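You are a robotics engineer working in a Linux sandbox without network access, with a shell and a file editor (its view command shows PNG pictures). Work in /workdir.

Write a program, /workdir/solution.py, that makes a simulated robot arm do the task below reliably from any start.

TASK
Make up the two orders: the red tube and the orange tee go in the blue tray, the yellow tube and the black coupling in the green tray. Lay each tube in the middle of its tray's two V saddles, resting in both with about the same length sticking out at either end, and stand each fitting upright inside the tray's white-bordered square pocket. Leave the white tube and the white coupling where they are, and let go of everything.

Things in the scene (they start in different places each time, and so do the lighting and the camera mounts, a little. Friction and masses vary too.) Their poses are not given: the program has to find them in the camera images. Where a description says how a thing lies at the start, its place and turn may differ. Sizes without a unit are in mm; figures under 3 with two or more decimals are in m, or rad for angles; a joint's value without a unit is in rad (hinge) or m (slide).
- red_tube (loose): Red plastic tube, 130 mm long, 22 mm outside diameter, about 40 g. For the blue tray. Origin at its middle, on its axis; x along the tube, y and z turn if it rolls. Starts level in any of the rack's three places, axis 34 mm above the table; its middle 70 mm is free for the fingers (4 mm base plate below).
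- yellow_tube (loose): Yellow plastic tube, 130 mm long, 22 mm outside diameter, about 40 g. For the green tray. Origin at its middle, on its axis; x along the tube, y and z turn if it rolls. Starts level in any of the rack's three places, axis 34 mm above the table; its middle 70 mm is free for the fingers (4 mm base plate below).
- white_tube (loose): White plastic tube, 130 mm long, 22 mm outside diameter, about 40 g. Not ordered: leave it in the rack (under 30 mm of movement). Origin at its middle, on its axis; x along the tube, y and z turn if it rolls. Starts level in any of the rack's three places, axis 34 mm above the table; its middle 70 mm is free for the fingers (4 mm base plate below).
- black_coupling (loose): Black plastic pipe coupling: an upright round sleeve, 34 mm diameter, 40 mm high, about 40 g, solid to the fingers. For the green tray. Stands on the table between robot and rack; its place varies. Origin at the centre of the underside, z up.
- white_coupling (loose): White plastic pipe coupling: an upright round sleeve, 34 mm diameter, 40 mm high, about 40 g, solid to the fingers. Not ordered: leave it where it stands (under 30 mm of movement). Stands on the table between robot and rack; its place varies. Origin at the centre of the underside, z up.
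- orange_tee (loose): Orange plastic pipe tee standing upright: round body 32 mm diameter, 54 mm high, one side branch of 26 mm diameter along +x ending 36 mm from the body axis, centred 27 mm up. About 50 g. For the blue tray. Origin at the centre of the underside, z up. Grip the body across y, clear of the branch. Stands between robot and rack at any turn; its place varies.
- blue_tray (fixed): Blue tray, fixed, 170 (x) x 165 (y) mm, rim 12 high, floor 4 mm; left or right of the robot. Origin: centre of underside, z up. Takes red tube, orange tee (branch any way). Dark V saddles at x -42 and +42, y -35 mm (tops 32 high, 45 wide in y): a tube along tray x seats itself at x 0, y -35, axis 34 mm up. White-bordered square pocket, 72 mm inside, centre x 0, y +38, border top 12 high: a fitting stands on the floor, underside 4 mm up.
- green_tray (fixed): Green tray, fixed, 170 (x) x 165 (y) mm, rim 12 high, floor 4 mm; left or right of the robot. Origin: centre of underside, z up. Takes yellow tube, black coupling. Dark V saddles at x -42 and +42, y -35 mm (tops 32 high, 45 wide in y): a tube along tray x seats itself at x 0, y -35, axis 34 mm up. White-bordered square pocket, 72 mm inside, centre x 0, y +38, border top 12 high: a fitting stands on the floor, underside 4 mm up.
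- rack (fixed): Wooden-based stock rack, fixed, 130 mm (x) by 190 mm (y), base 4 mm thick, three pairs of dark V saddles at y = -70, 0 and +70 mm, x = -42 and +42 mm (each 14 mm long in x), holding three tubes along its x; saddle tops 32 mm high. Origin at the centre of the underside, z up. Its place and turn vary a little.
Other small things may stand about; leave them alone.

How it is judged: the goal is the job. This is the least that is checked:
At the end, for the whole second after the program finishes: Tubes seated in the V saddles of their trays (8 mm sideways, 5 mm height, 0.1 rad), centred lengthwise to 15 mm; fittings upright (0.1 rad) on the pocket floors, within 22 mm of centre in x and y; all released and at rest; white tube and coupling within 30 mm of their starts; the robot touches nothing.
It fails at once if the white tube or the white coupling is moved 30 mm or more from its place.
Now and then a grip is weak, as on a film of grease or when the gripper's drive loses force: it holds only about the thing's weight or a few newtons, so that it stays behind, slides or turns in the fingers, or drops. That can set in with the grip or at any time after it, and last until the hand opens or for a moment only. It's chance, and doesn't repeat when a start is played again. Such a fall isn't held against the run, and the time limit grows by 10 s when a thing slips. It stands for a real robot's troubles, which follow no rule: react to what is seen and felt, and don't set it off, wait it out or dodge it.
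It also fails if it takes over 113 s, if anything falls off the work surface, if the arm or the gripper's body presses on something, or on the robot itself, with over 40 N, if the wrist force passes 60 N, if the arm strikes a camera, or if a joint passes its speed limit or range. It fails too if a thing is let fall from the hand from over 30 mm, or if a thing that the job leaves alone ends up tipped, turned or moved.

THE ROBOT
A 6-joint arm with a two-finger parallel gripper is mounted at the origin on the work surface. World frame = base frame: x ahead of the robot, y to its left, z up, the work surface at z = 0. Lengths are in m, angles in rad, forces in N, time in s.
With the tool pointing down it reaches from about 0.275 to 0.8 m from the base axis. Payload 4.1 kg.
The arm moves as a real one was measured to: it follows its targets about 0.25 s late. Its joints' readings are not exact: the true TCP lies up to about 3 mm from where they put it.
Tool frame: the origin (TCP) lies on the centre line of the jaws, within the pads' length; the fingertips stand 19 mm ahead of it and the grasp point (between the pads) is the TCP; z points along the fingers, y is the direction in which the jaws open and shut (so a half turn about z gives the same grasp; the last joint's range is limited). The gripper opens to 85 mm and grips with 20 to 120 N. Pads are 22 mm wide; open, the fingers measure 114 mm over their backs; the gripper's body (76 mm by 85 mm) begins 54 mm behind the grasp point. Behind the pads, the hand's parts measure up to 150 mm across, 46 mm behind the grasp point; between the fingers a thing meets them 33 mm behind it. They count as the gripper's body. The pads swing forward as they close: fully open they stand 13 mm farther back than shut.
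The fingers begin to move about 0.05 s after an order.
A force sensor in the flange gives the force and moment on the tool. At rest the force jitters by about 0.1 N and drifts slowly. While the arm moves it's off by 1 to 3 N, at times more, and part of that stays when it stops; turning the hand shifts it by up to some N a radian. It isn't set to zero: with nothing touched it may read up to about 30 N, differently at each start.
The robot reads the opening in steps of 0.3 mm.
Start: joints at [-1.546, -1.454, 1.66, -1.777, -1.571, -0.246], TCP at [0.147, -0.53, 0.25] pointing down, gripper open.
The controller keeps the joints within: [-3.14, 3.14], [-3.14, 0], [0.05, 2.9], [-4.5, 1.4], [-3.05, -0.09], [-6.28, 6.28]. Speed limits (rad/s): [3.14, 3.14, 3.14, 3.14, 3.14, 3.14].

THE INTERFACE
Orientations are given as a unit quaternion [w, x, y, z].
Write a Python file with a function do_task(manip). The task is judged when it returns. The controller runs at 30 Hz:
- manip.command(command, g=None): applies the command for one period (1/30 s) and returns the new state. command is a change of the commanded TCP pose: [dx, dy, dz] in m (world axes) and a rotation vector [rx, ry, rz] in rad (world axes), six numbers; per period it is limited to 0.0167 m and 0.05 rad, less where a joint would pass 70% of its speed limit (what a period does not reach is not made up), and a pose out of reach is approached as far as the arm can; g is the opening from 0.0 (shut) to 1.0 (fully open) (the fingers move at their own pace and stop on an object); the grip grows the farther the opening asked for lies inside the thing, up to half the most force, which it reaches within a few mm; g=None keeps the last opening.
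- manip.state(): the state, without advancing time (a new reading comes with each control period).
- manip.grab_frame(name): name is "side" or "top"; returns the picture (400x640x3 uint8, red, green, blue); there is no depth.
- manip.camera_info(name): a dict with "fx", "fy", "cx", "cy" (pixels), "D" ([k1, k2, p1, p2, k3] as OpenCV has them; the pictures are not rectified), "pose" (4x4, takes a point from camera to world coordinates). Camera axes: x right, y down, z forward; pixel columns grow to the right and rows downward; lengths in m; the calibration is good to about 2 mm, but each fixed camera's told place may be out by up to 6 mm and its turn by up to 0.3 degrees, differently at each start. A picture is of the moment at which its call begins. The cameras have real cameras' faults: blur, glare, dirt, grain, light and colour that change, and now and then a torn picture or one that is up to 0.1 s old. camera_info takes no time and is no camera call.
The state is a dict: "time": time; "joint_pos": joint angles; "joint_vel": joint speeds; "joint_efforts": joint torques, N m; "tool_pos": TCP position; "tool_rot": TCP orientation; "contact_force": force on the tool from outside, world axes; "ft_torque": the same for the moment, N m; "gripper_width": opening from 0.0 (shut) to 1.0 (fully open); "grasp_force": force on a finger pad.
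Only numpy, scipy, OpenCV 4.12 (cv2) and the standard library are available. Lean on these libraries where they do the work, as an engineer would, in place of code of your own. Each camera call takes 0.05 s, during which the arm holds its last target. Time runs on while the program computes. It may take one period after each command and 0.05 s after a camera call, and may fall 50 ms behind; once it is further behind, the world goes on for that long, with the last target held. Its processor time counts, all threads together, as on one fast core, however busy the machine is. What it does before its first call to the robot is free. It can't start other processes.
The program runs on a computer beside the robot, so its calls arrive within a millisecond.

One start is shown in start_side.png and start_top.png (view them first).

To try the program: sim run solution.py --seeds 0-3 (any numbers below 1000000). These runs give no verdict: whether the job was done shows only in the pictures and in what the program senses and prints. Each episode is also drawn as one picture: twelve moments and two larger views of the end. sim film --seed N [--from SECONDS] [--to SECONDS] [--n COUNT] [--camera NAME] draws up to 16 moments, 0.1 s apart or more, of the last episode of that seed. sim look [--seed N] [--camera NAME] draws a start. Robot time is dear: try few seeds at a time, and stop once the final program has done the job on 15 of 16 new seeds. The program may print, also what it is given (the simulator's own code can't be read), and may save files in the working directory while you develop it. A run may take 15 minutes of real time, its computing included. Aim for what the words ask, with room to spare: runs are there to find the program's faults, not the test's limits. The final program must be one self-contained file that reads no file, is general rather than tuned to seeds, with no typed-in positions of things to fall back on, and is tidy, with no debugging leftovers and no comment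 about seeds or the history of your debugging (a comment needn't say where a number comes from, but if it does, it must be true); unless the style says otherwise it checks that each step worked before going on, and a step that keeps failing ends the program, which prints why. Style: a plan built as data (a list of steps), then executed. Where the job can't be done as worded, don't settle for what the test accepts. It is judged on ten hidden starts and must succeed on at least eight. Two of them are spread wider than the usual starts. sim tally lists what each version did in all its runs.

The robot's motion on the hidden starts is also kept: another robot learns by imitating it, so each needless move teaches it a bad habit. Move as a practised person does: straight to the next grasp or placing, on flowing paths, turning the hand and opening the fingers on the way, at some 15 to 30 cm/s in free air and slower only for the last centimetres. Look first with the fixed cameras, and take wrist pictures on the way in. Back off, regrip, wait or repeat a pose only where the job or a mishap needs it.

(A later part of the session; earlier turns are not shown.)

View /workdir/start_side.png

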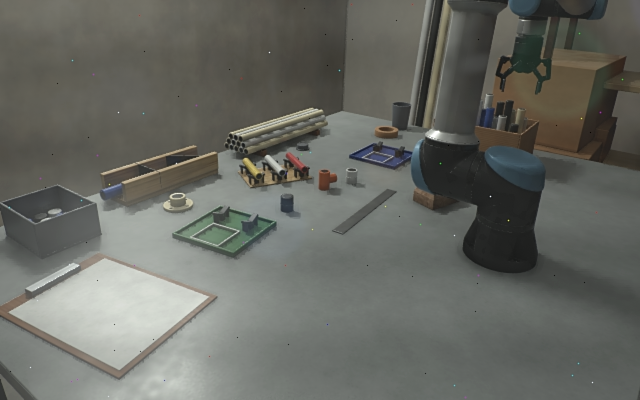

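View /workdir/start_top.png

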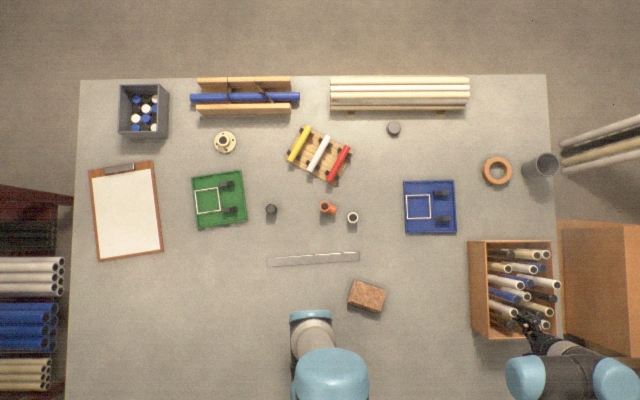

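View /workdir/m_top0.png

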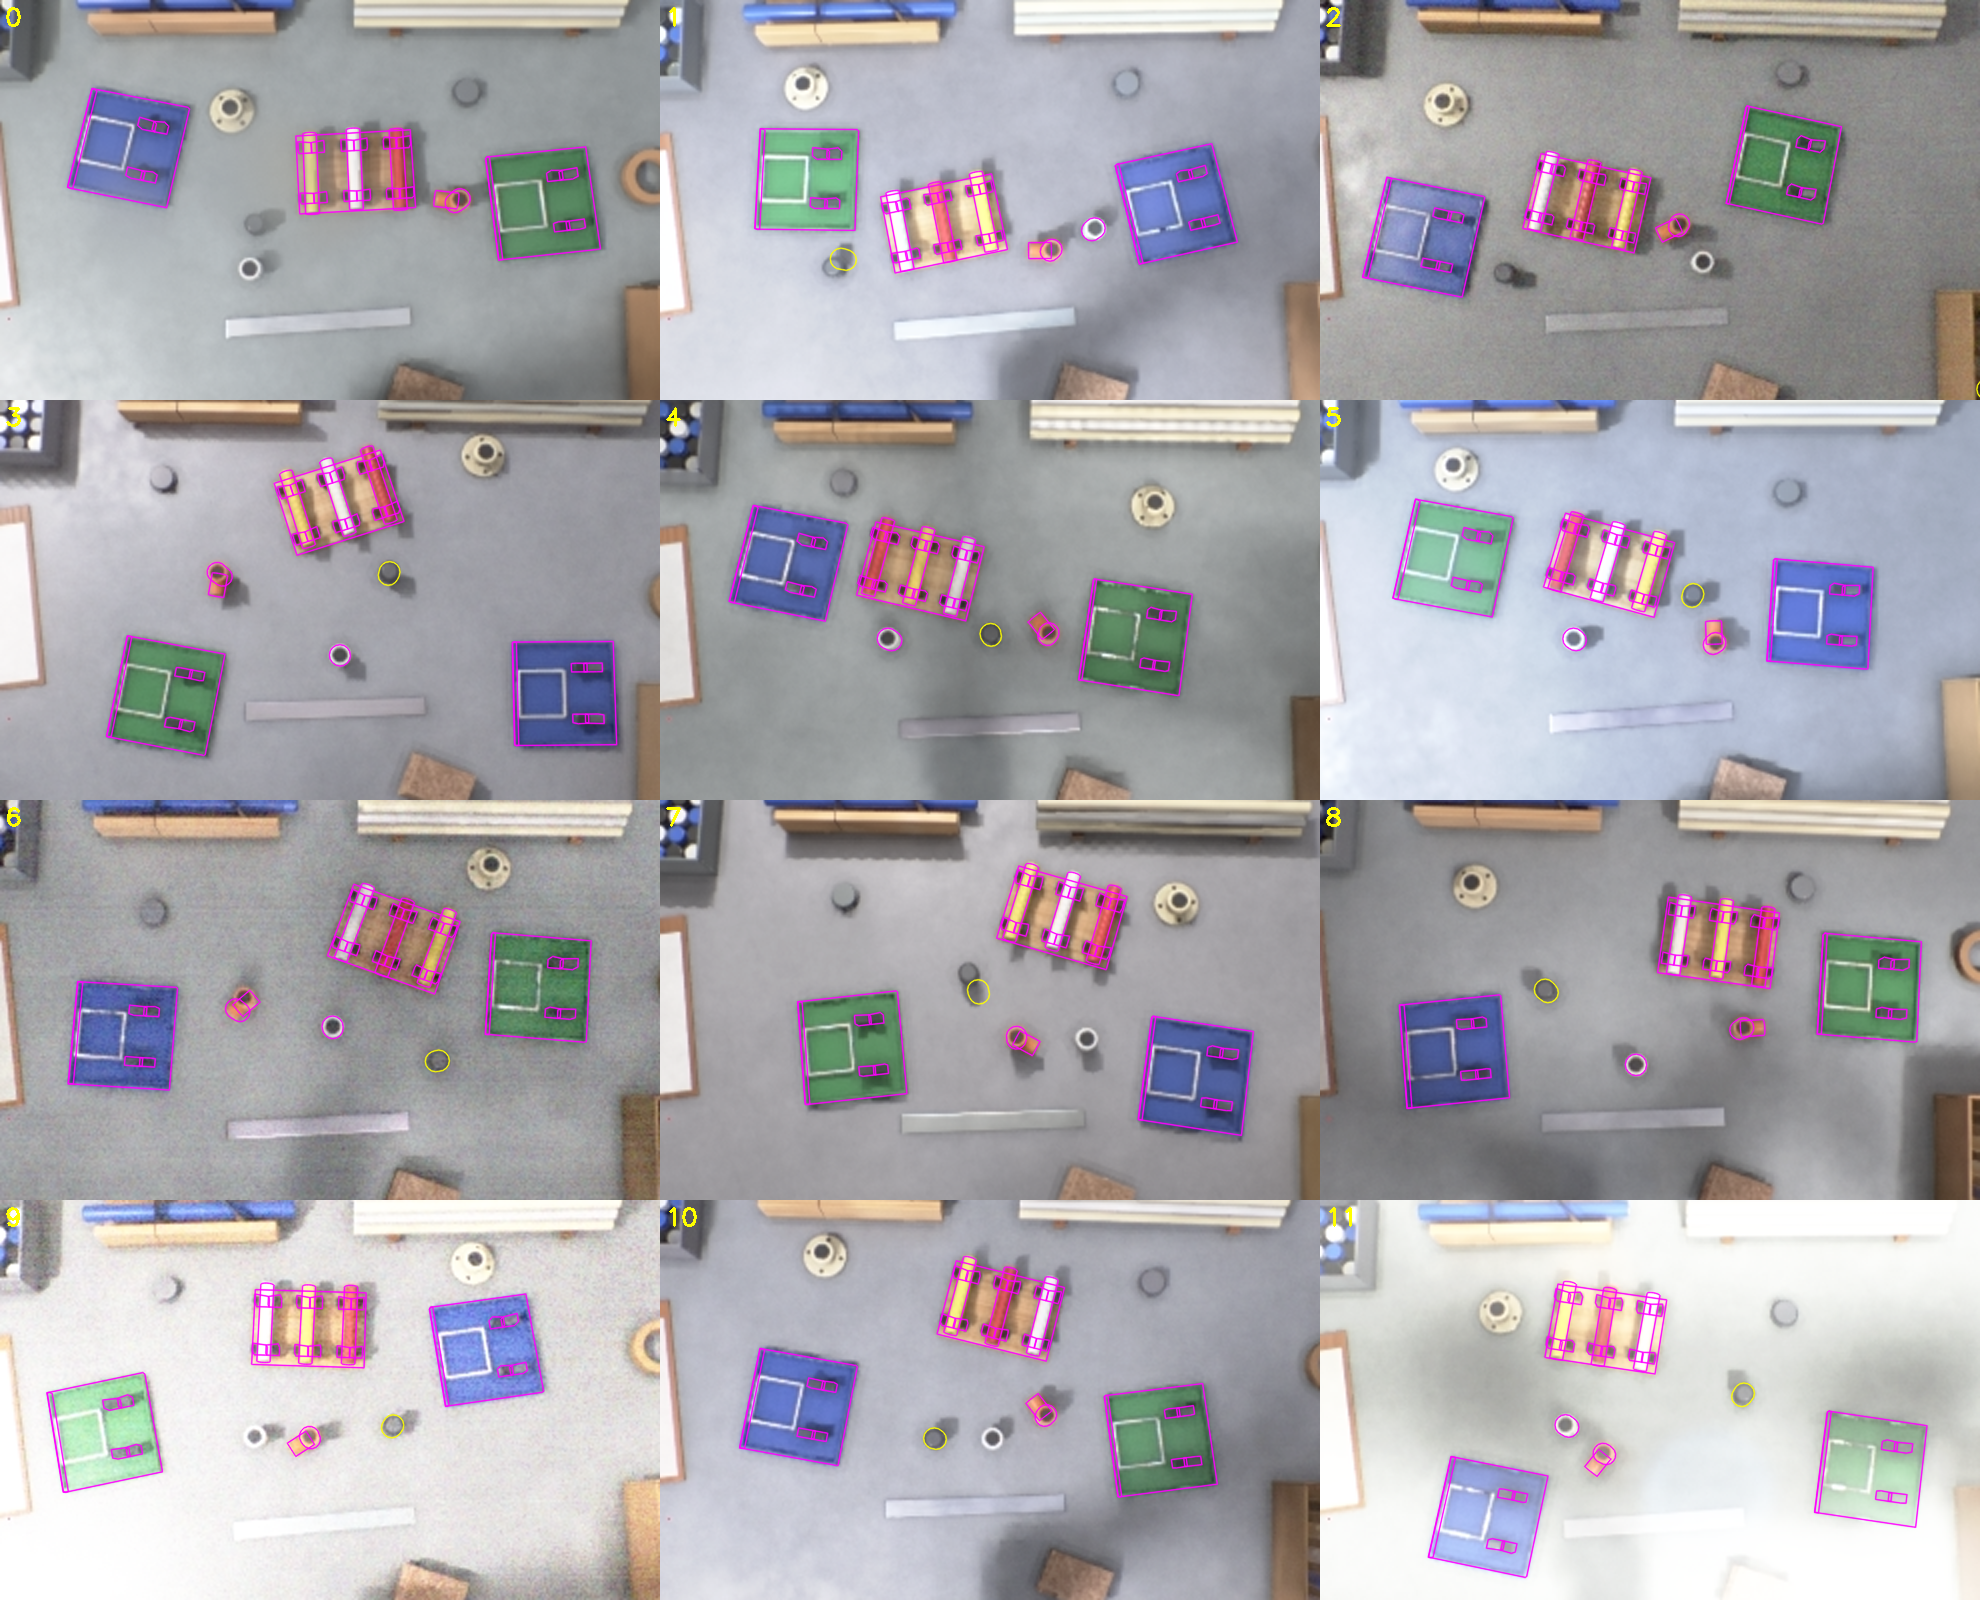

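```bash
cd /workdir; python3 - <<'E'
s=open('vis.py').read()
a=s.index('def search(');b=s.index('def covered')
s=s[:a]+'''def standing_out(side, colour, height):
    """For each cell of GRID, how much a fitting-sized blob there stands out in the side view."""
    likeness = side.likeness(colour) ** 2
    distance = np.linalg.norm(GRID - side.camera.pos[:2], axis=-1)
    size = side.camera.matrix[0, 0] * DIAMETER["coupling"] / np.hypot(distance, side.camera.pos[2])
    score = 0
    for width in range(7, 24, 4):
        blob = 1.3 * cv2.blur(likeness, (width, width + 2)) - cv2.blur(likeness, (2 * width + 1,) * 2)
        score = score + side.camera.birds_eye(blob, height) * np.maximum(1 - np.abs(size - width) / 4, 0)
    return np.maximum(score, 0) + 0.05


def search(top, name, height, yaws, count=1, lean=Rotation.identity(), weight=1.0):
    """The best matches, from above, of a thing's colour and footprint, as (score, thing)."""
    colour, kind = name.split("_")
    ground = top.camera.birds_eye(top.likeness(colour), height)
    rots = [turn(yaw) * lean for yaw in yaws]
    scores = np.array([cv2.filter2D(ground, -1, footprint_filter(kind, rot)) for rot in rots])
    best = scores.max(axis=0) * weight
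    return [(best[cell], Thing(name, np.array([*GRID[cell], height]), rots[scores[:, cell[0], cell[1]].argmax()]))
            for cell in peaks(best, count)]


'''+s[b:]
s=s.replace('''# -------------------------------------------------------------- finding things
''','''def likeliest(views, poses, scene):
    """Of several poses of one thing, the one that explains the views best."""
    patches = [Patch(view, poses, scene) for view in views]
    return min(poses, key=lambda pose: sum(np.sum(patch.residual(pose) ** 2) for patch in patches))


# -------------------------------------------------------------- finding things
''')
s=s.replace('''    patch = Patch(top, turns, [])
    tray = min(turns, key=lambda pose: np.sum(patch.residual(pose) ** 2))
    return fit([top], tray, [], PLANAR)''','''    return fit([top], likeliest([top], turns, []), [], PLANAR)''')
a=s.index('def confirmed');b=s.index('def reconcile')
s=s[:a]+'''def find_standing(views, name, scene, allowed):
    """An ordered fitting that stands on the table."""
    (colour, kind), (top, side) = name.split("_"), views
    height = HEIGHT[kind] / 2
    yaws = np.arange(12 if kind == "tee" else 1) * np.pi / 6
    (score, thing),(s2,_) = search(top, name, height, yaws, 2, weight=allowed * standing_out(side, colour, height))
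    DBG.append((name,score*10,s2*10))
    require(score, 0.01, name)
    if kind == "coupling":
        return fit(views, fit(views, thing, scene, SLIDE), scene, SLIDE, margin=2)
    middle = thing.to_world(0.010 * X)
    turns = [Thing(name, middle - turn(yaw).apply(0.010 * X), turn(yaw)) for yaw in yaws]
    return fit(views, likeliest(views, turns, scene), scene, PLANAR)


'''+s[b:]
a=s.index('    bare = ~(cov')
s=s[:a]+'''    things = trays + [rack] + tubes
    beside = [fit([side], thing, things, SLIDE) for thing in things]
    pixels = [view.camera.project([thing.pos for thing in seen]) for view, seen in ((top, things), (side, beside))]
    scene = reconcile([top.camera, side.camera], things, pixels)
    bare = (np.abs(GRID[..., 1]) < CLEAR_HALF_WIDTH) & ~covered(scene["rack"], (0.070, 0.100))
    for tray in trays:
        bare &= ~covered(scene[tray.name], (0.09, 0.09))
    for name in ("orange_tee", "white_coupling", "black_coupling"):
        if name in ORDERS:
            scene[name] = find_standing([top, side], name, scene.values(), bare)
        else:
            scene[name] = fit([top, side], find_white_coupling(top, bare), scene.values(), SLIDE)
        bare &= ~covered(scene[name], (0.025, 0.025))
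    return scene
'''
s=s.replace('''[[0.5 if thing.kind in ("coupling", "rack") else 0.25]''','''[[0.2 if thing.colour in HUES else 0.6]''')
s=s.replace("X, Y, Z = np.eye(3)","CLEAR_HALF_WIDTH = 0.44                     # tall stores stand farther to the sides than this\nX, Y, Z = np.eye(3)")
open('vis.py','w').write(s)
E
python3 tv.py 0 24
```

View /workdir/m_top0.png

View /workdir/m_side1.png

```text
0 0.73s [('or', [5.19, 3.47]), ('wc', [0.62, 0.12]), ('bl', [0.5, 0.22])] shift [-3.73 -1.91] maxres [0.12 0.19 0.27 0.02 0.18 0.42]
1 0.71s [('or', [5.68, 3.63]), ('wc', [0.71, 0.28]), ('bl', [0.4, 0.38])] shift [-0.58 -4.22] maxres [0.07 0.06 0.21 0.05 0.07 0.28]
2 0.72s [('or', [6.03, 4.31]), ('wc', [0.96, 0.19]), ('bl', [0.65, 0.26])] shift [ 0.93 -0.15] maxres [0.1  0.22 0.11 0.08 0.12 0.42]
3 0.76s [('or', [5.09, 2.96]), ('wc', [0.63, 0.16]), ('bl', [1.02, 0.22])] shift [ 1.83 -0.24] maxres [0.98 1.18 0.38 0.05 0.22 0.87]
4 0.69s [('or', [5.66, 1.91]), ('wc', [0.73, 0.11]), ('bl', [0.81, 0.2])] shift [1.22 0.53] maxres [0.1  0.09 0.09 0.08 0.1  0.46]
5 0.65s [('or', [5.82, 2.55]), ('wc', [0.44, 0.15]), ('bl', [0.59, 0.28])] shift [ 0.58 -1.06] maxres [0.17 0.07 0.09 0.1  0.09 0.29]
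6 0.70s [('or', [4.73, 2.95]), ('wc', [0.77, 0.21]), ('bl', [0.64, 0.46])] shift [1.73 2.06] maxres [0.14 0.07 0.13 0.09 0.07 0.23]
7 0.68s [('or', [5.94, 2.69]), ('wc', [0.7, 0.19]), ('bl', [0.84, 0.38])] shift [2.68 1.99] maxres [0.15 0.13 0.07 0.06 0.21 0.31]
8 0.69s [('or', [5.94, 3.24]), ('wc', [0.77, 0.11]), ('bl', [0.78, 0.3])] shift [-1.41 -2.64] maxres [0.09 0.1  0.06 0.09 0.09 0.24]
9 0.73s [('or', [3.88, 2.37]), ('wc', [0.4, 0.36]), ('bl', [0.69, 0.3])] shift [-3.03  0.99] maxres [0.14 0.13 0.2  0.15 0.21 0.33]
10 0.67s [('or', [5.86, 2.43]), ('wc', [0.64, 0.17]), ('bl', [0.84, 0.38])] shift [0.31 1.3 ] maxres [0.05 0.06 0.16 0.01 0.05 0.25]
11 0.76s [('or', [3.7, 1.97]), ('wc', [0.49, 0.19]), ('bl', [0.47, 0.11])] shift [ 6.87 -0.67] maxres [0.14 0.09 0.27 0.19 0.27 0.05]
12 0.72s [('or', [6.06, 2.46]), ('wc', [0.65, 0.13]), ('bl', [0.85, 0.49])] shift [2.19 0.4 ] maxres [0.07 0.28 0.22 0.26 0.17 0.4 ]
13 0.76s [('or', [5.75, 2.45]), ('wc', [0.51, 0.15]), ('bl', [0.89, 0.23])] shift [-1.6  -4.21] maxres [0.17 0.09 0.22 0.15 0.21 0.18]
14 0.75s [('or', [6.02, 2.88]), ('wc', [0.64, 0.11]), ('bl', [0.9, 0.51])] shift [ 0.35 -0.5 ] maxres [0.14 0.08 0.18 0.05 0.44 0.7 ]
15 0.69s [('or', [2.99, 1.34]), ('wc', [0.67, 0.25]), ('bl', [0.46, 0.41])] shift [-1.77 -0.5 ] maxres [0.01 0.13 0.51 0.06 0.22 0.37]
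16 0.70s [('or', [5.43, 3.66]), ('wc', [0.8, 0.19]), ('bl', [0.94, 0.5])] shift [ 4.45 -0.06] maxres [0.07 0.07 0.08 0.02 0.16 0.48]
17 0.74s [('or', [5.4, 2.64]), ('wc', [0.56, 0.19]), ('bl', [0.7, 0.4])] shift [ 1.99 -2.34] maxres [0.07 0.1  0.06 0.04 0.19 0.36]
18 0.69s [('or', [5.69, 2.97]), ('wc', [0.5, 0.3]), ('bl', [0.25, 0.2])] shift [-0.01  0.4 ] maxres [0.16 0.07 0.06 0.09 0.09 0.64]
19 0.73s [('or', [5.36, 2.72]), ('wc', [0.84, 0.14]), ('bl', [0.78, 0.38])] shift [ 1.28 -0.71] maxres [0.08 0.09 0.18 0.06 0.12 1.5 ]
20 0.69s [('or', [5.63, 2.13]), ('wc', [0.92, 0.13]), ('bl', [0.82, 0.26])] shift [3.05 1.17] maxres [0.15 0.07 0.17 0.11 0.21 0.19]
21 0.68s [('or', [5.14, 2.77]), ('wc', [0.57, 0.16]), ('bl', [0.84, 0.6])] shift [-5.92 -4.14] maxres [0.13 0.15 0.15 0.02 0.23 0.27]
22 0.74s [('or', [5.97, 2.82]), ('wc', [0.49, 0.32]), ('bl', [0.65, 0.49])] shift [ 0.23 -1.25] maxres [0.12 0.12 0.14 0.09 0.3  0.87]
23 0.74s [('or', [5.42, 2.35]), ('wc', [0.79, 0.13]), ('bl', [1.16, 0.37])] shift [-0.5   1.19] maxres [0.31 0.05 0.35 0.09 0.19 1.37]
['blue_tray', 'green_tray', 'rack', 'red_tube', 'yellow_tube', 'white_tube', 'orange_tee', 'white_coupling', 'black_coupling']
mean [[[-0.01 -0.02 -0.04 -0.02  0.04  0.18]
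  [-0.01  0.01 -0.    0.02 -0.02 -0.01]]

 [[ 0.06  0.02  0.02  0.   -0.01 -0.09]
  [-0.03 -0.08 -0.07 -0.05  0.12  0.44]]]
std [[[0.07 0.07 0.12 0.05 0.1  0.15]
  [0.12 0.09 0.11 0.06 0.1  0.24]]

 [[0.22 0.09 0.11 0.08 0.11 0.22]
  [0.07 0.24 0.18 0.06 0.13 0.38]]]
cam [1.47 1.09 1.06 0.66 0.85 0.92 1.47 1.09 2.53 1.19 1.2  1.13] [ 0.41 -0.4  -0.96 -0.2  -0.18  0.6  -0.41  0.4   0.59 -0.37  0.17 -0.67]
```

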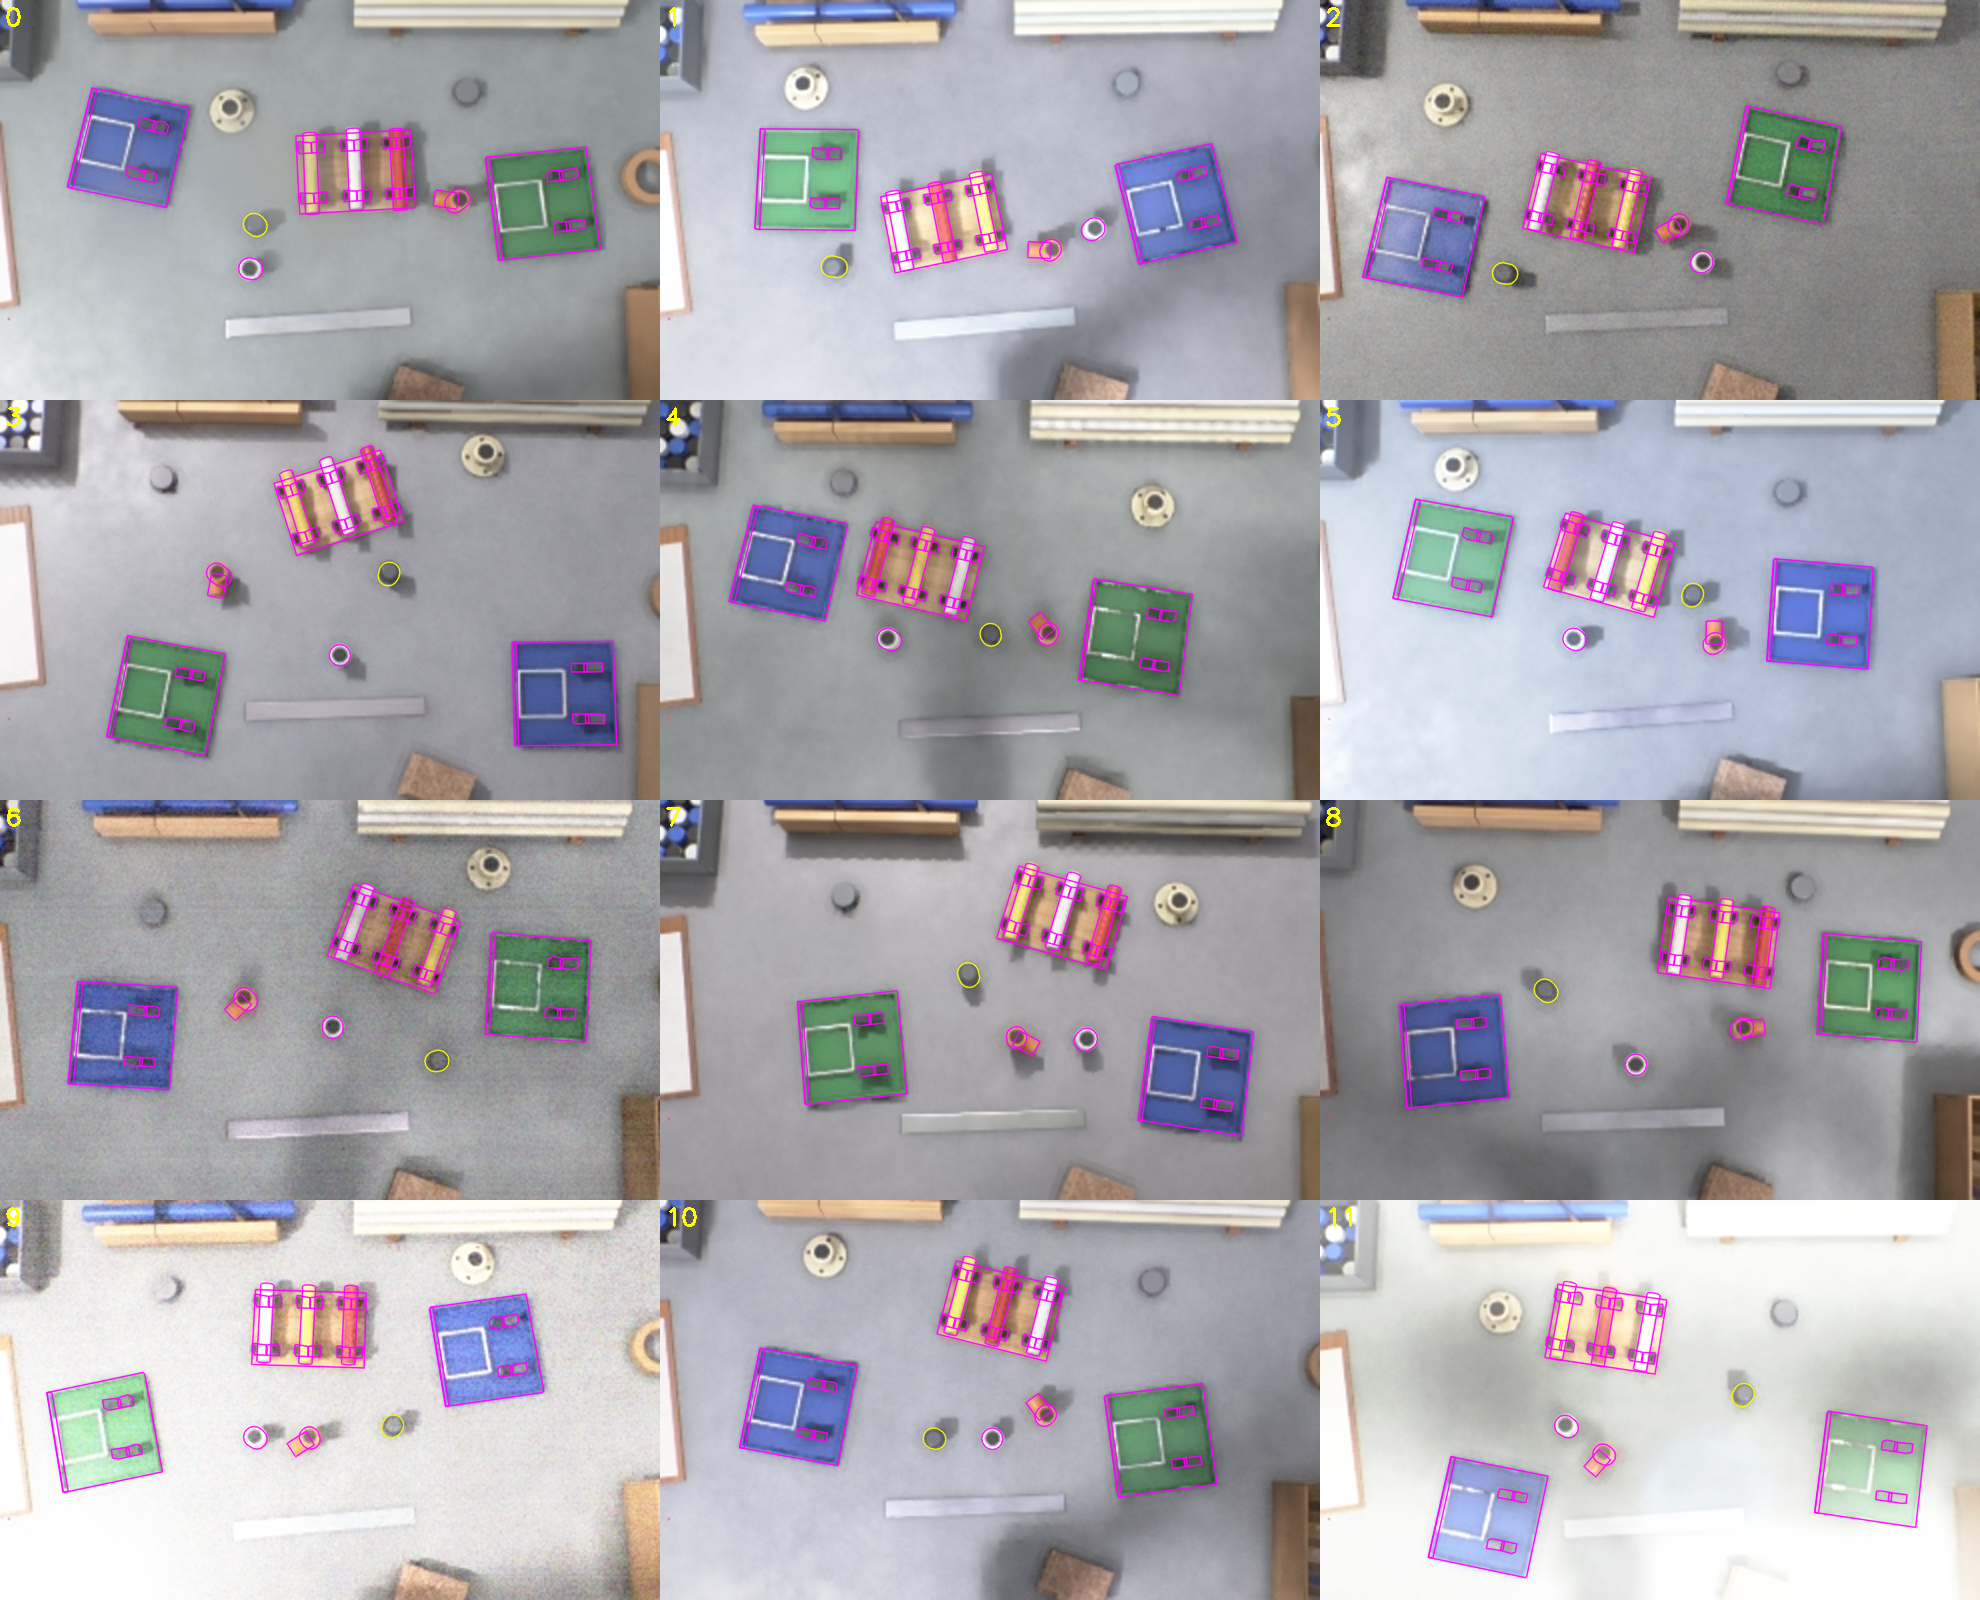

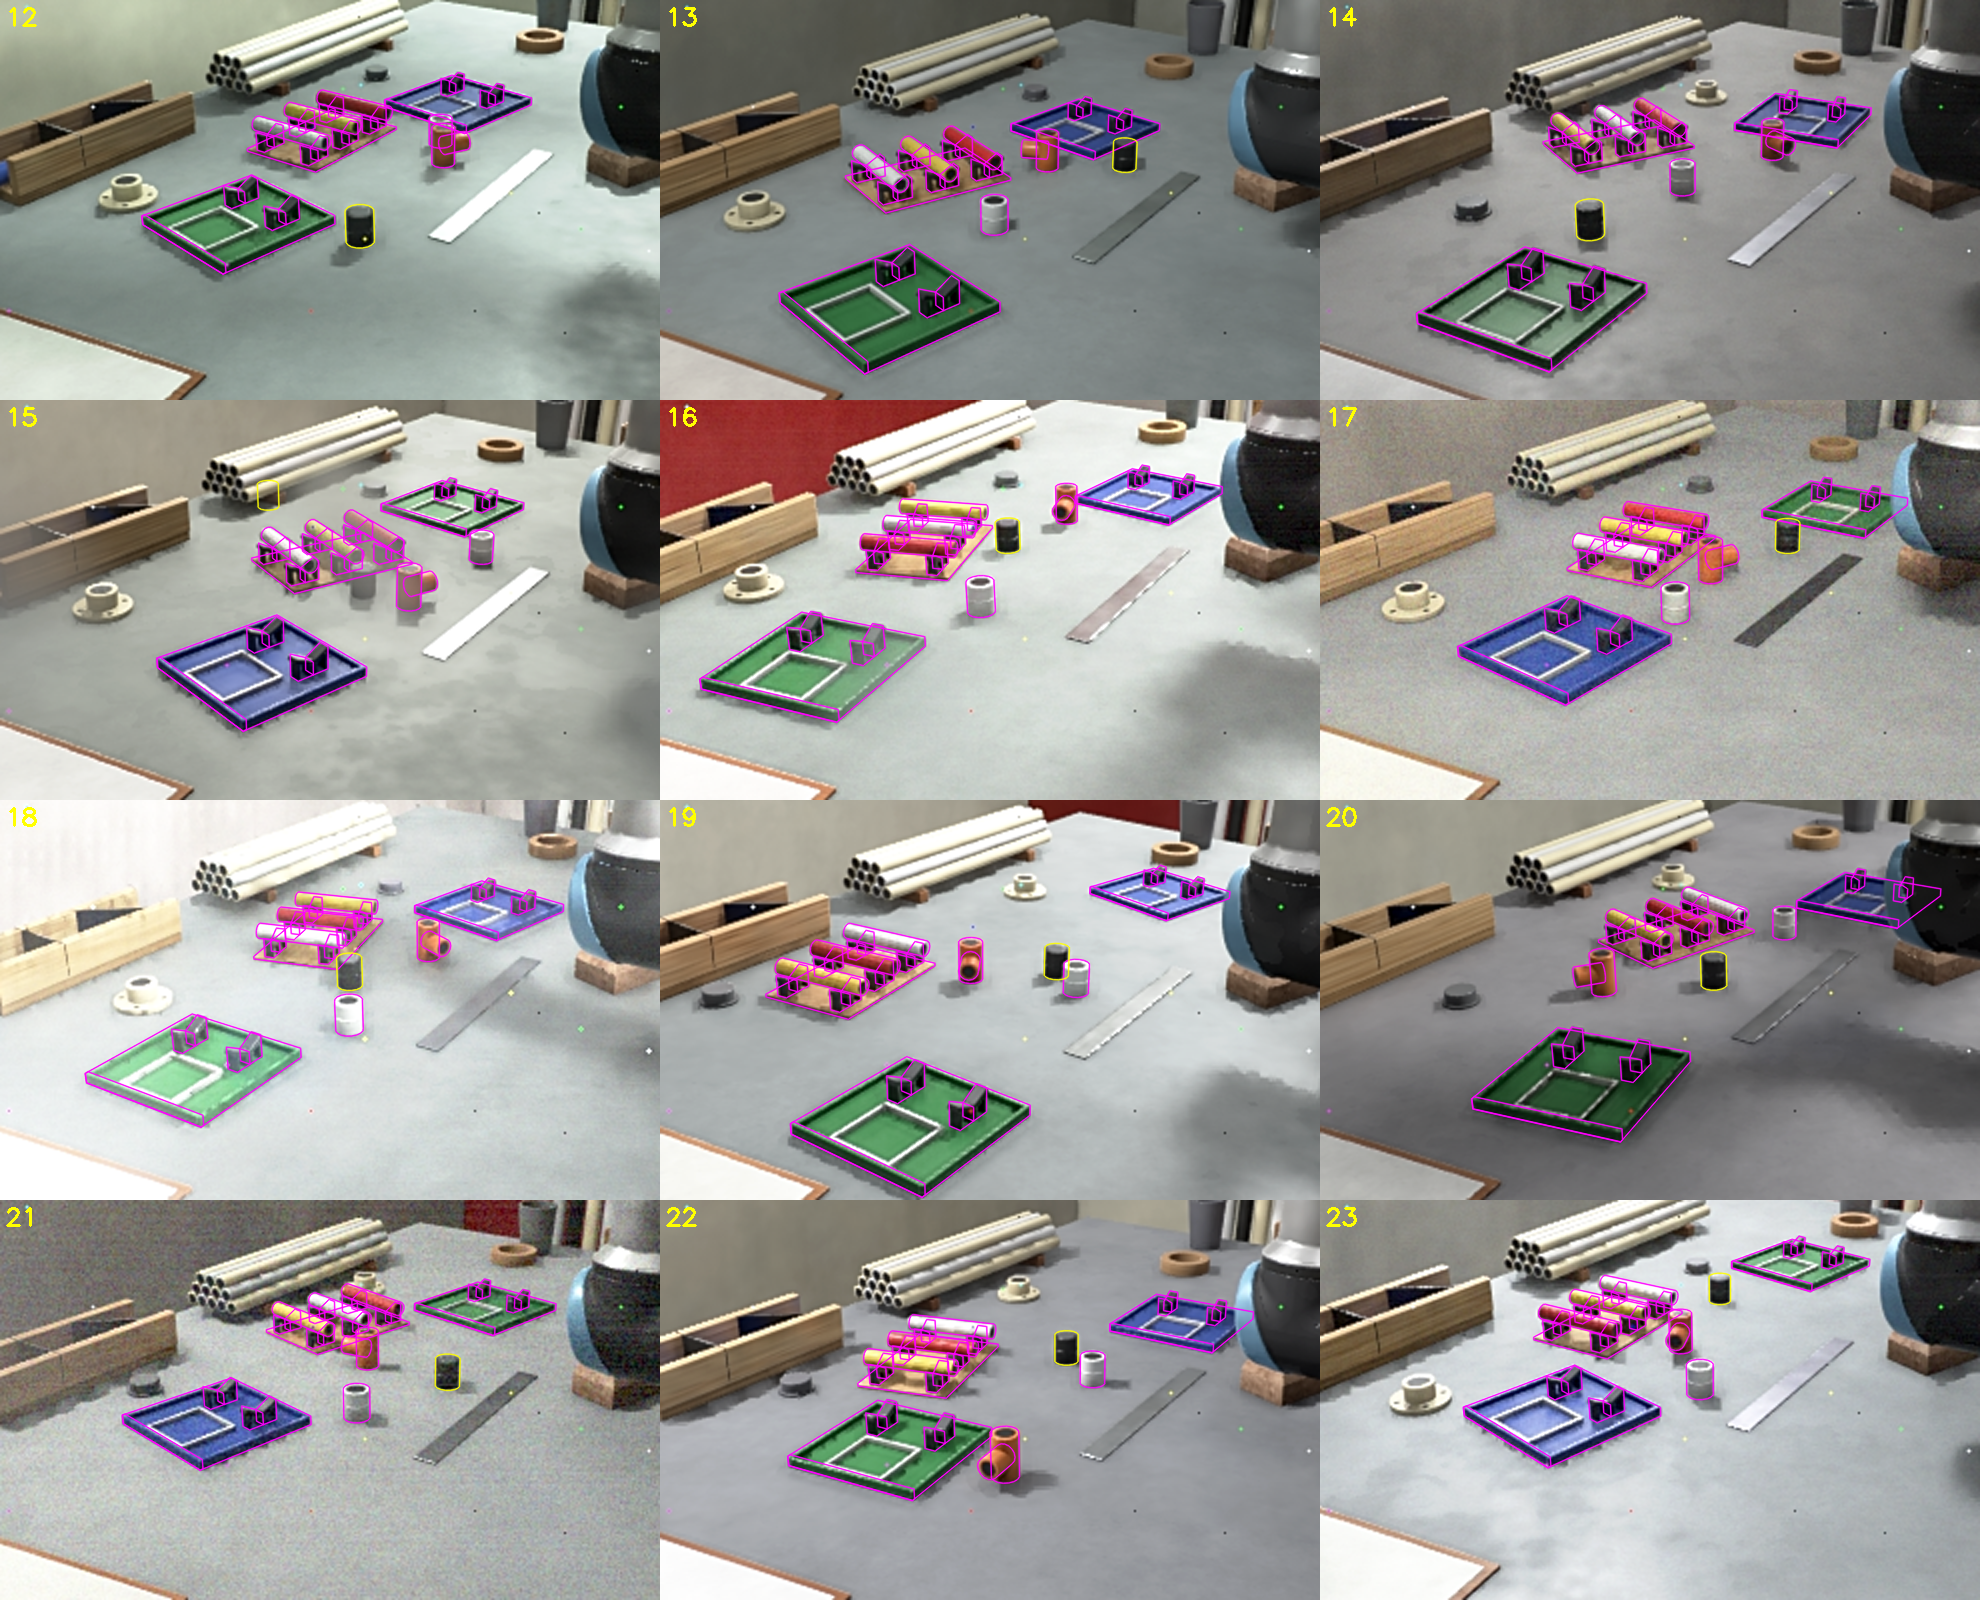

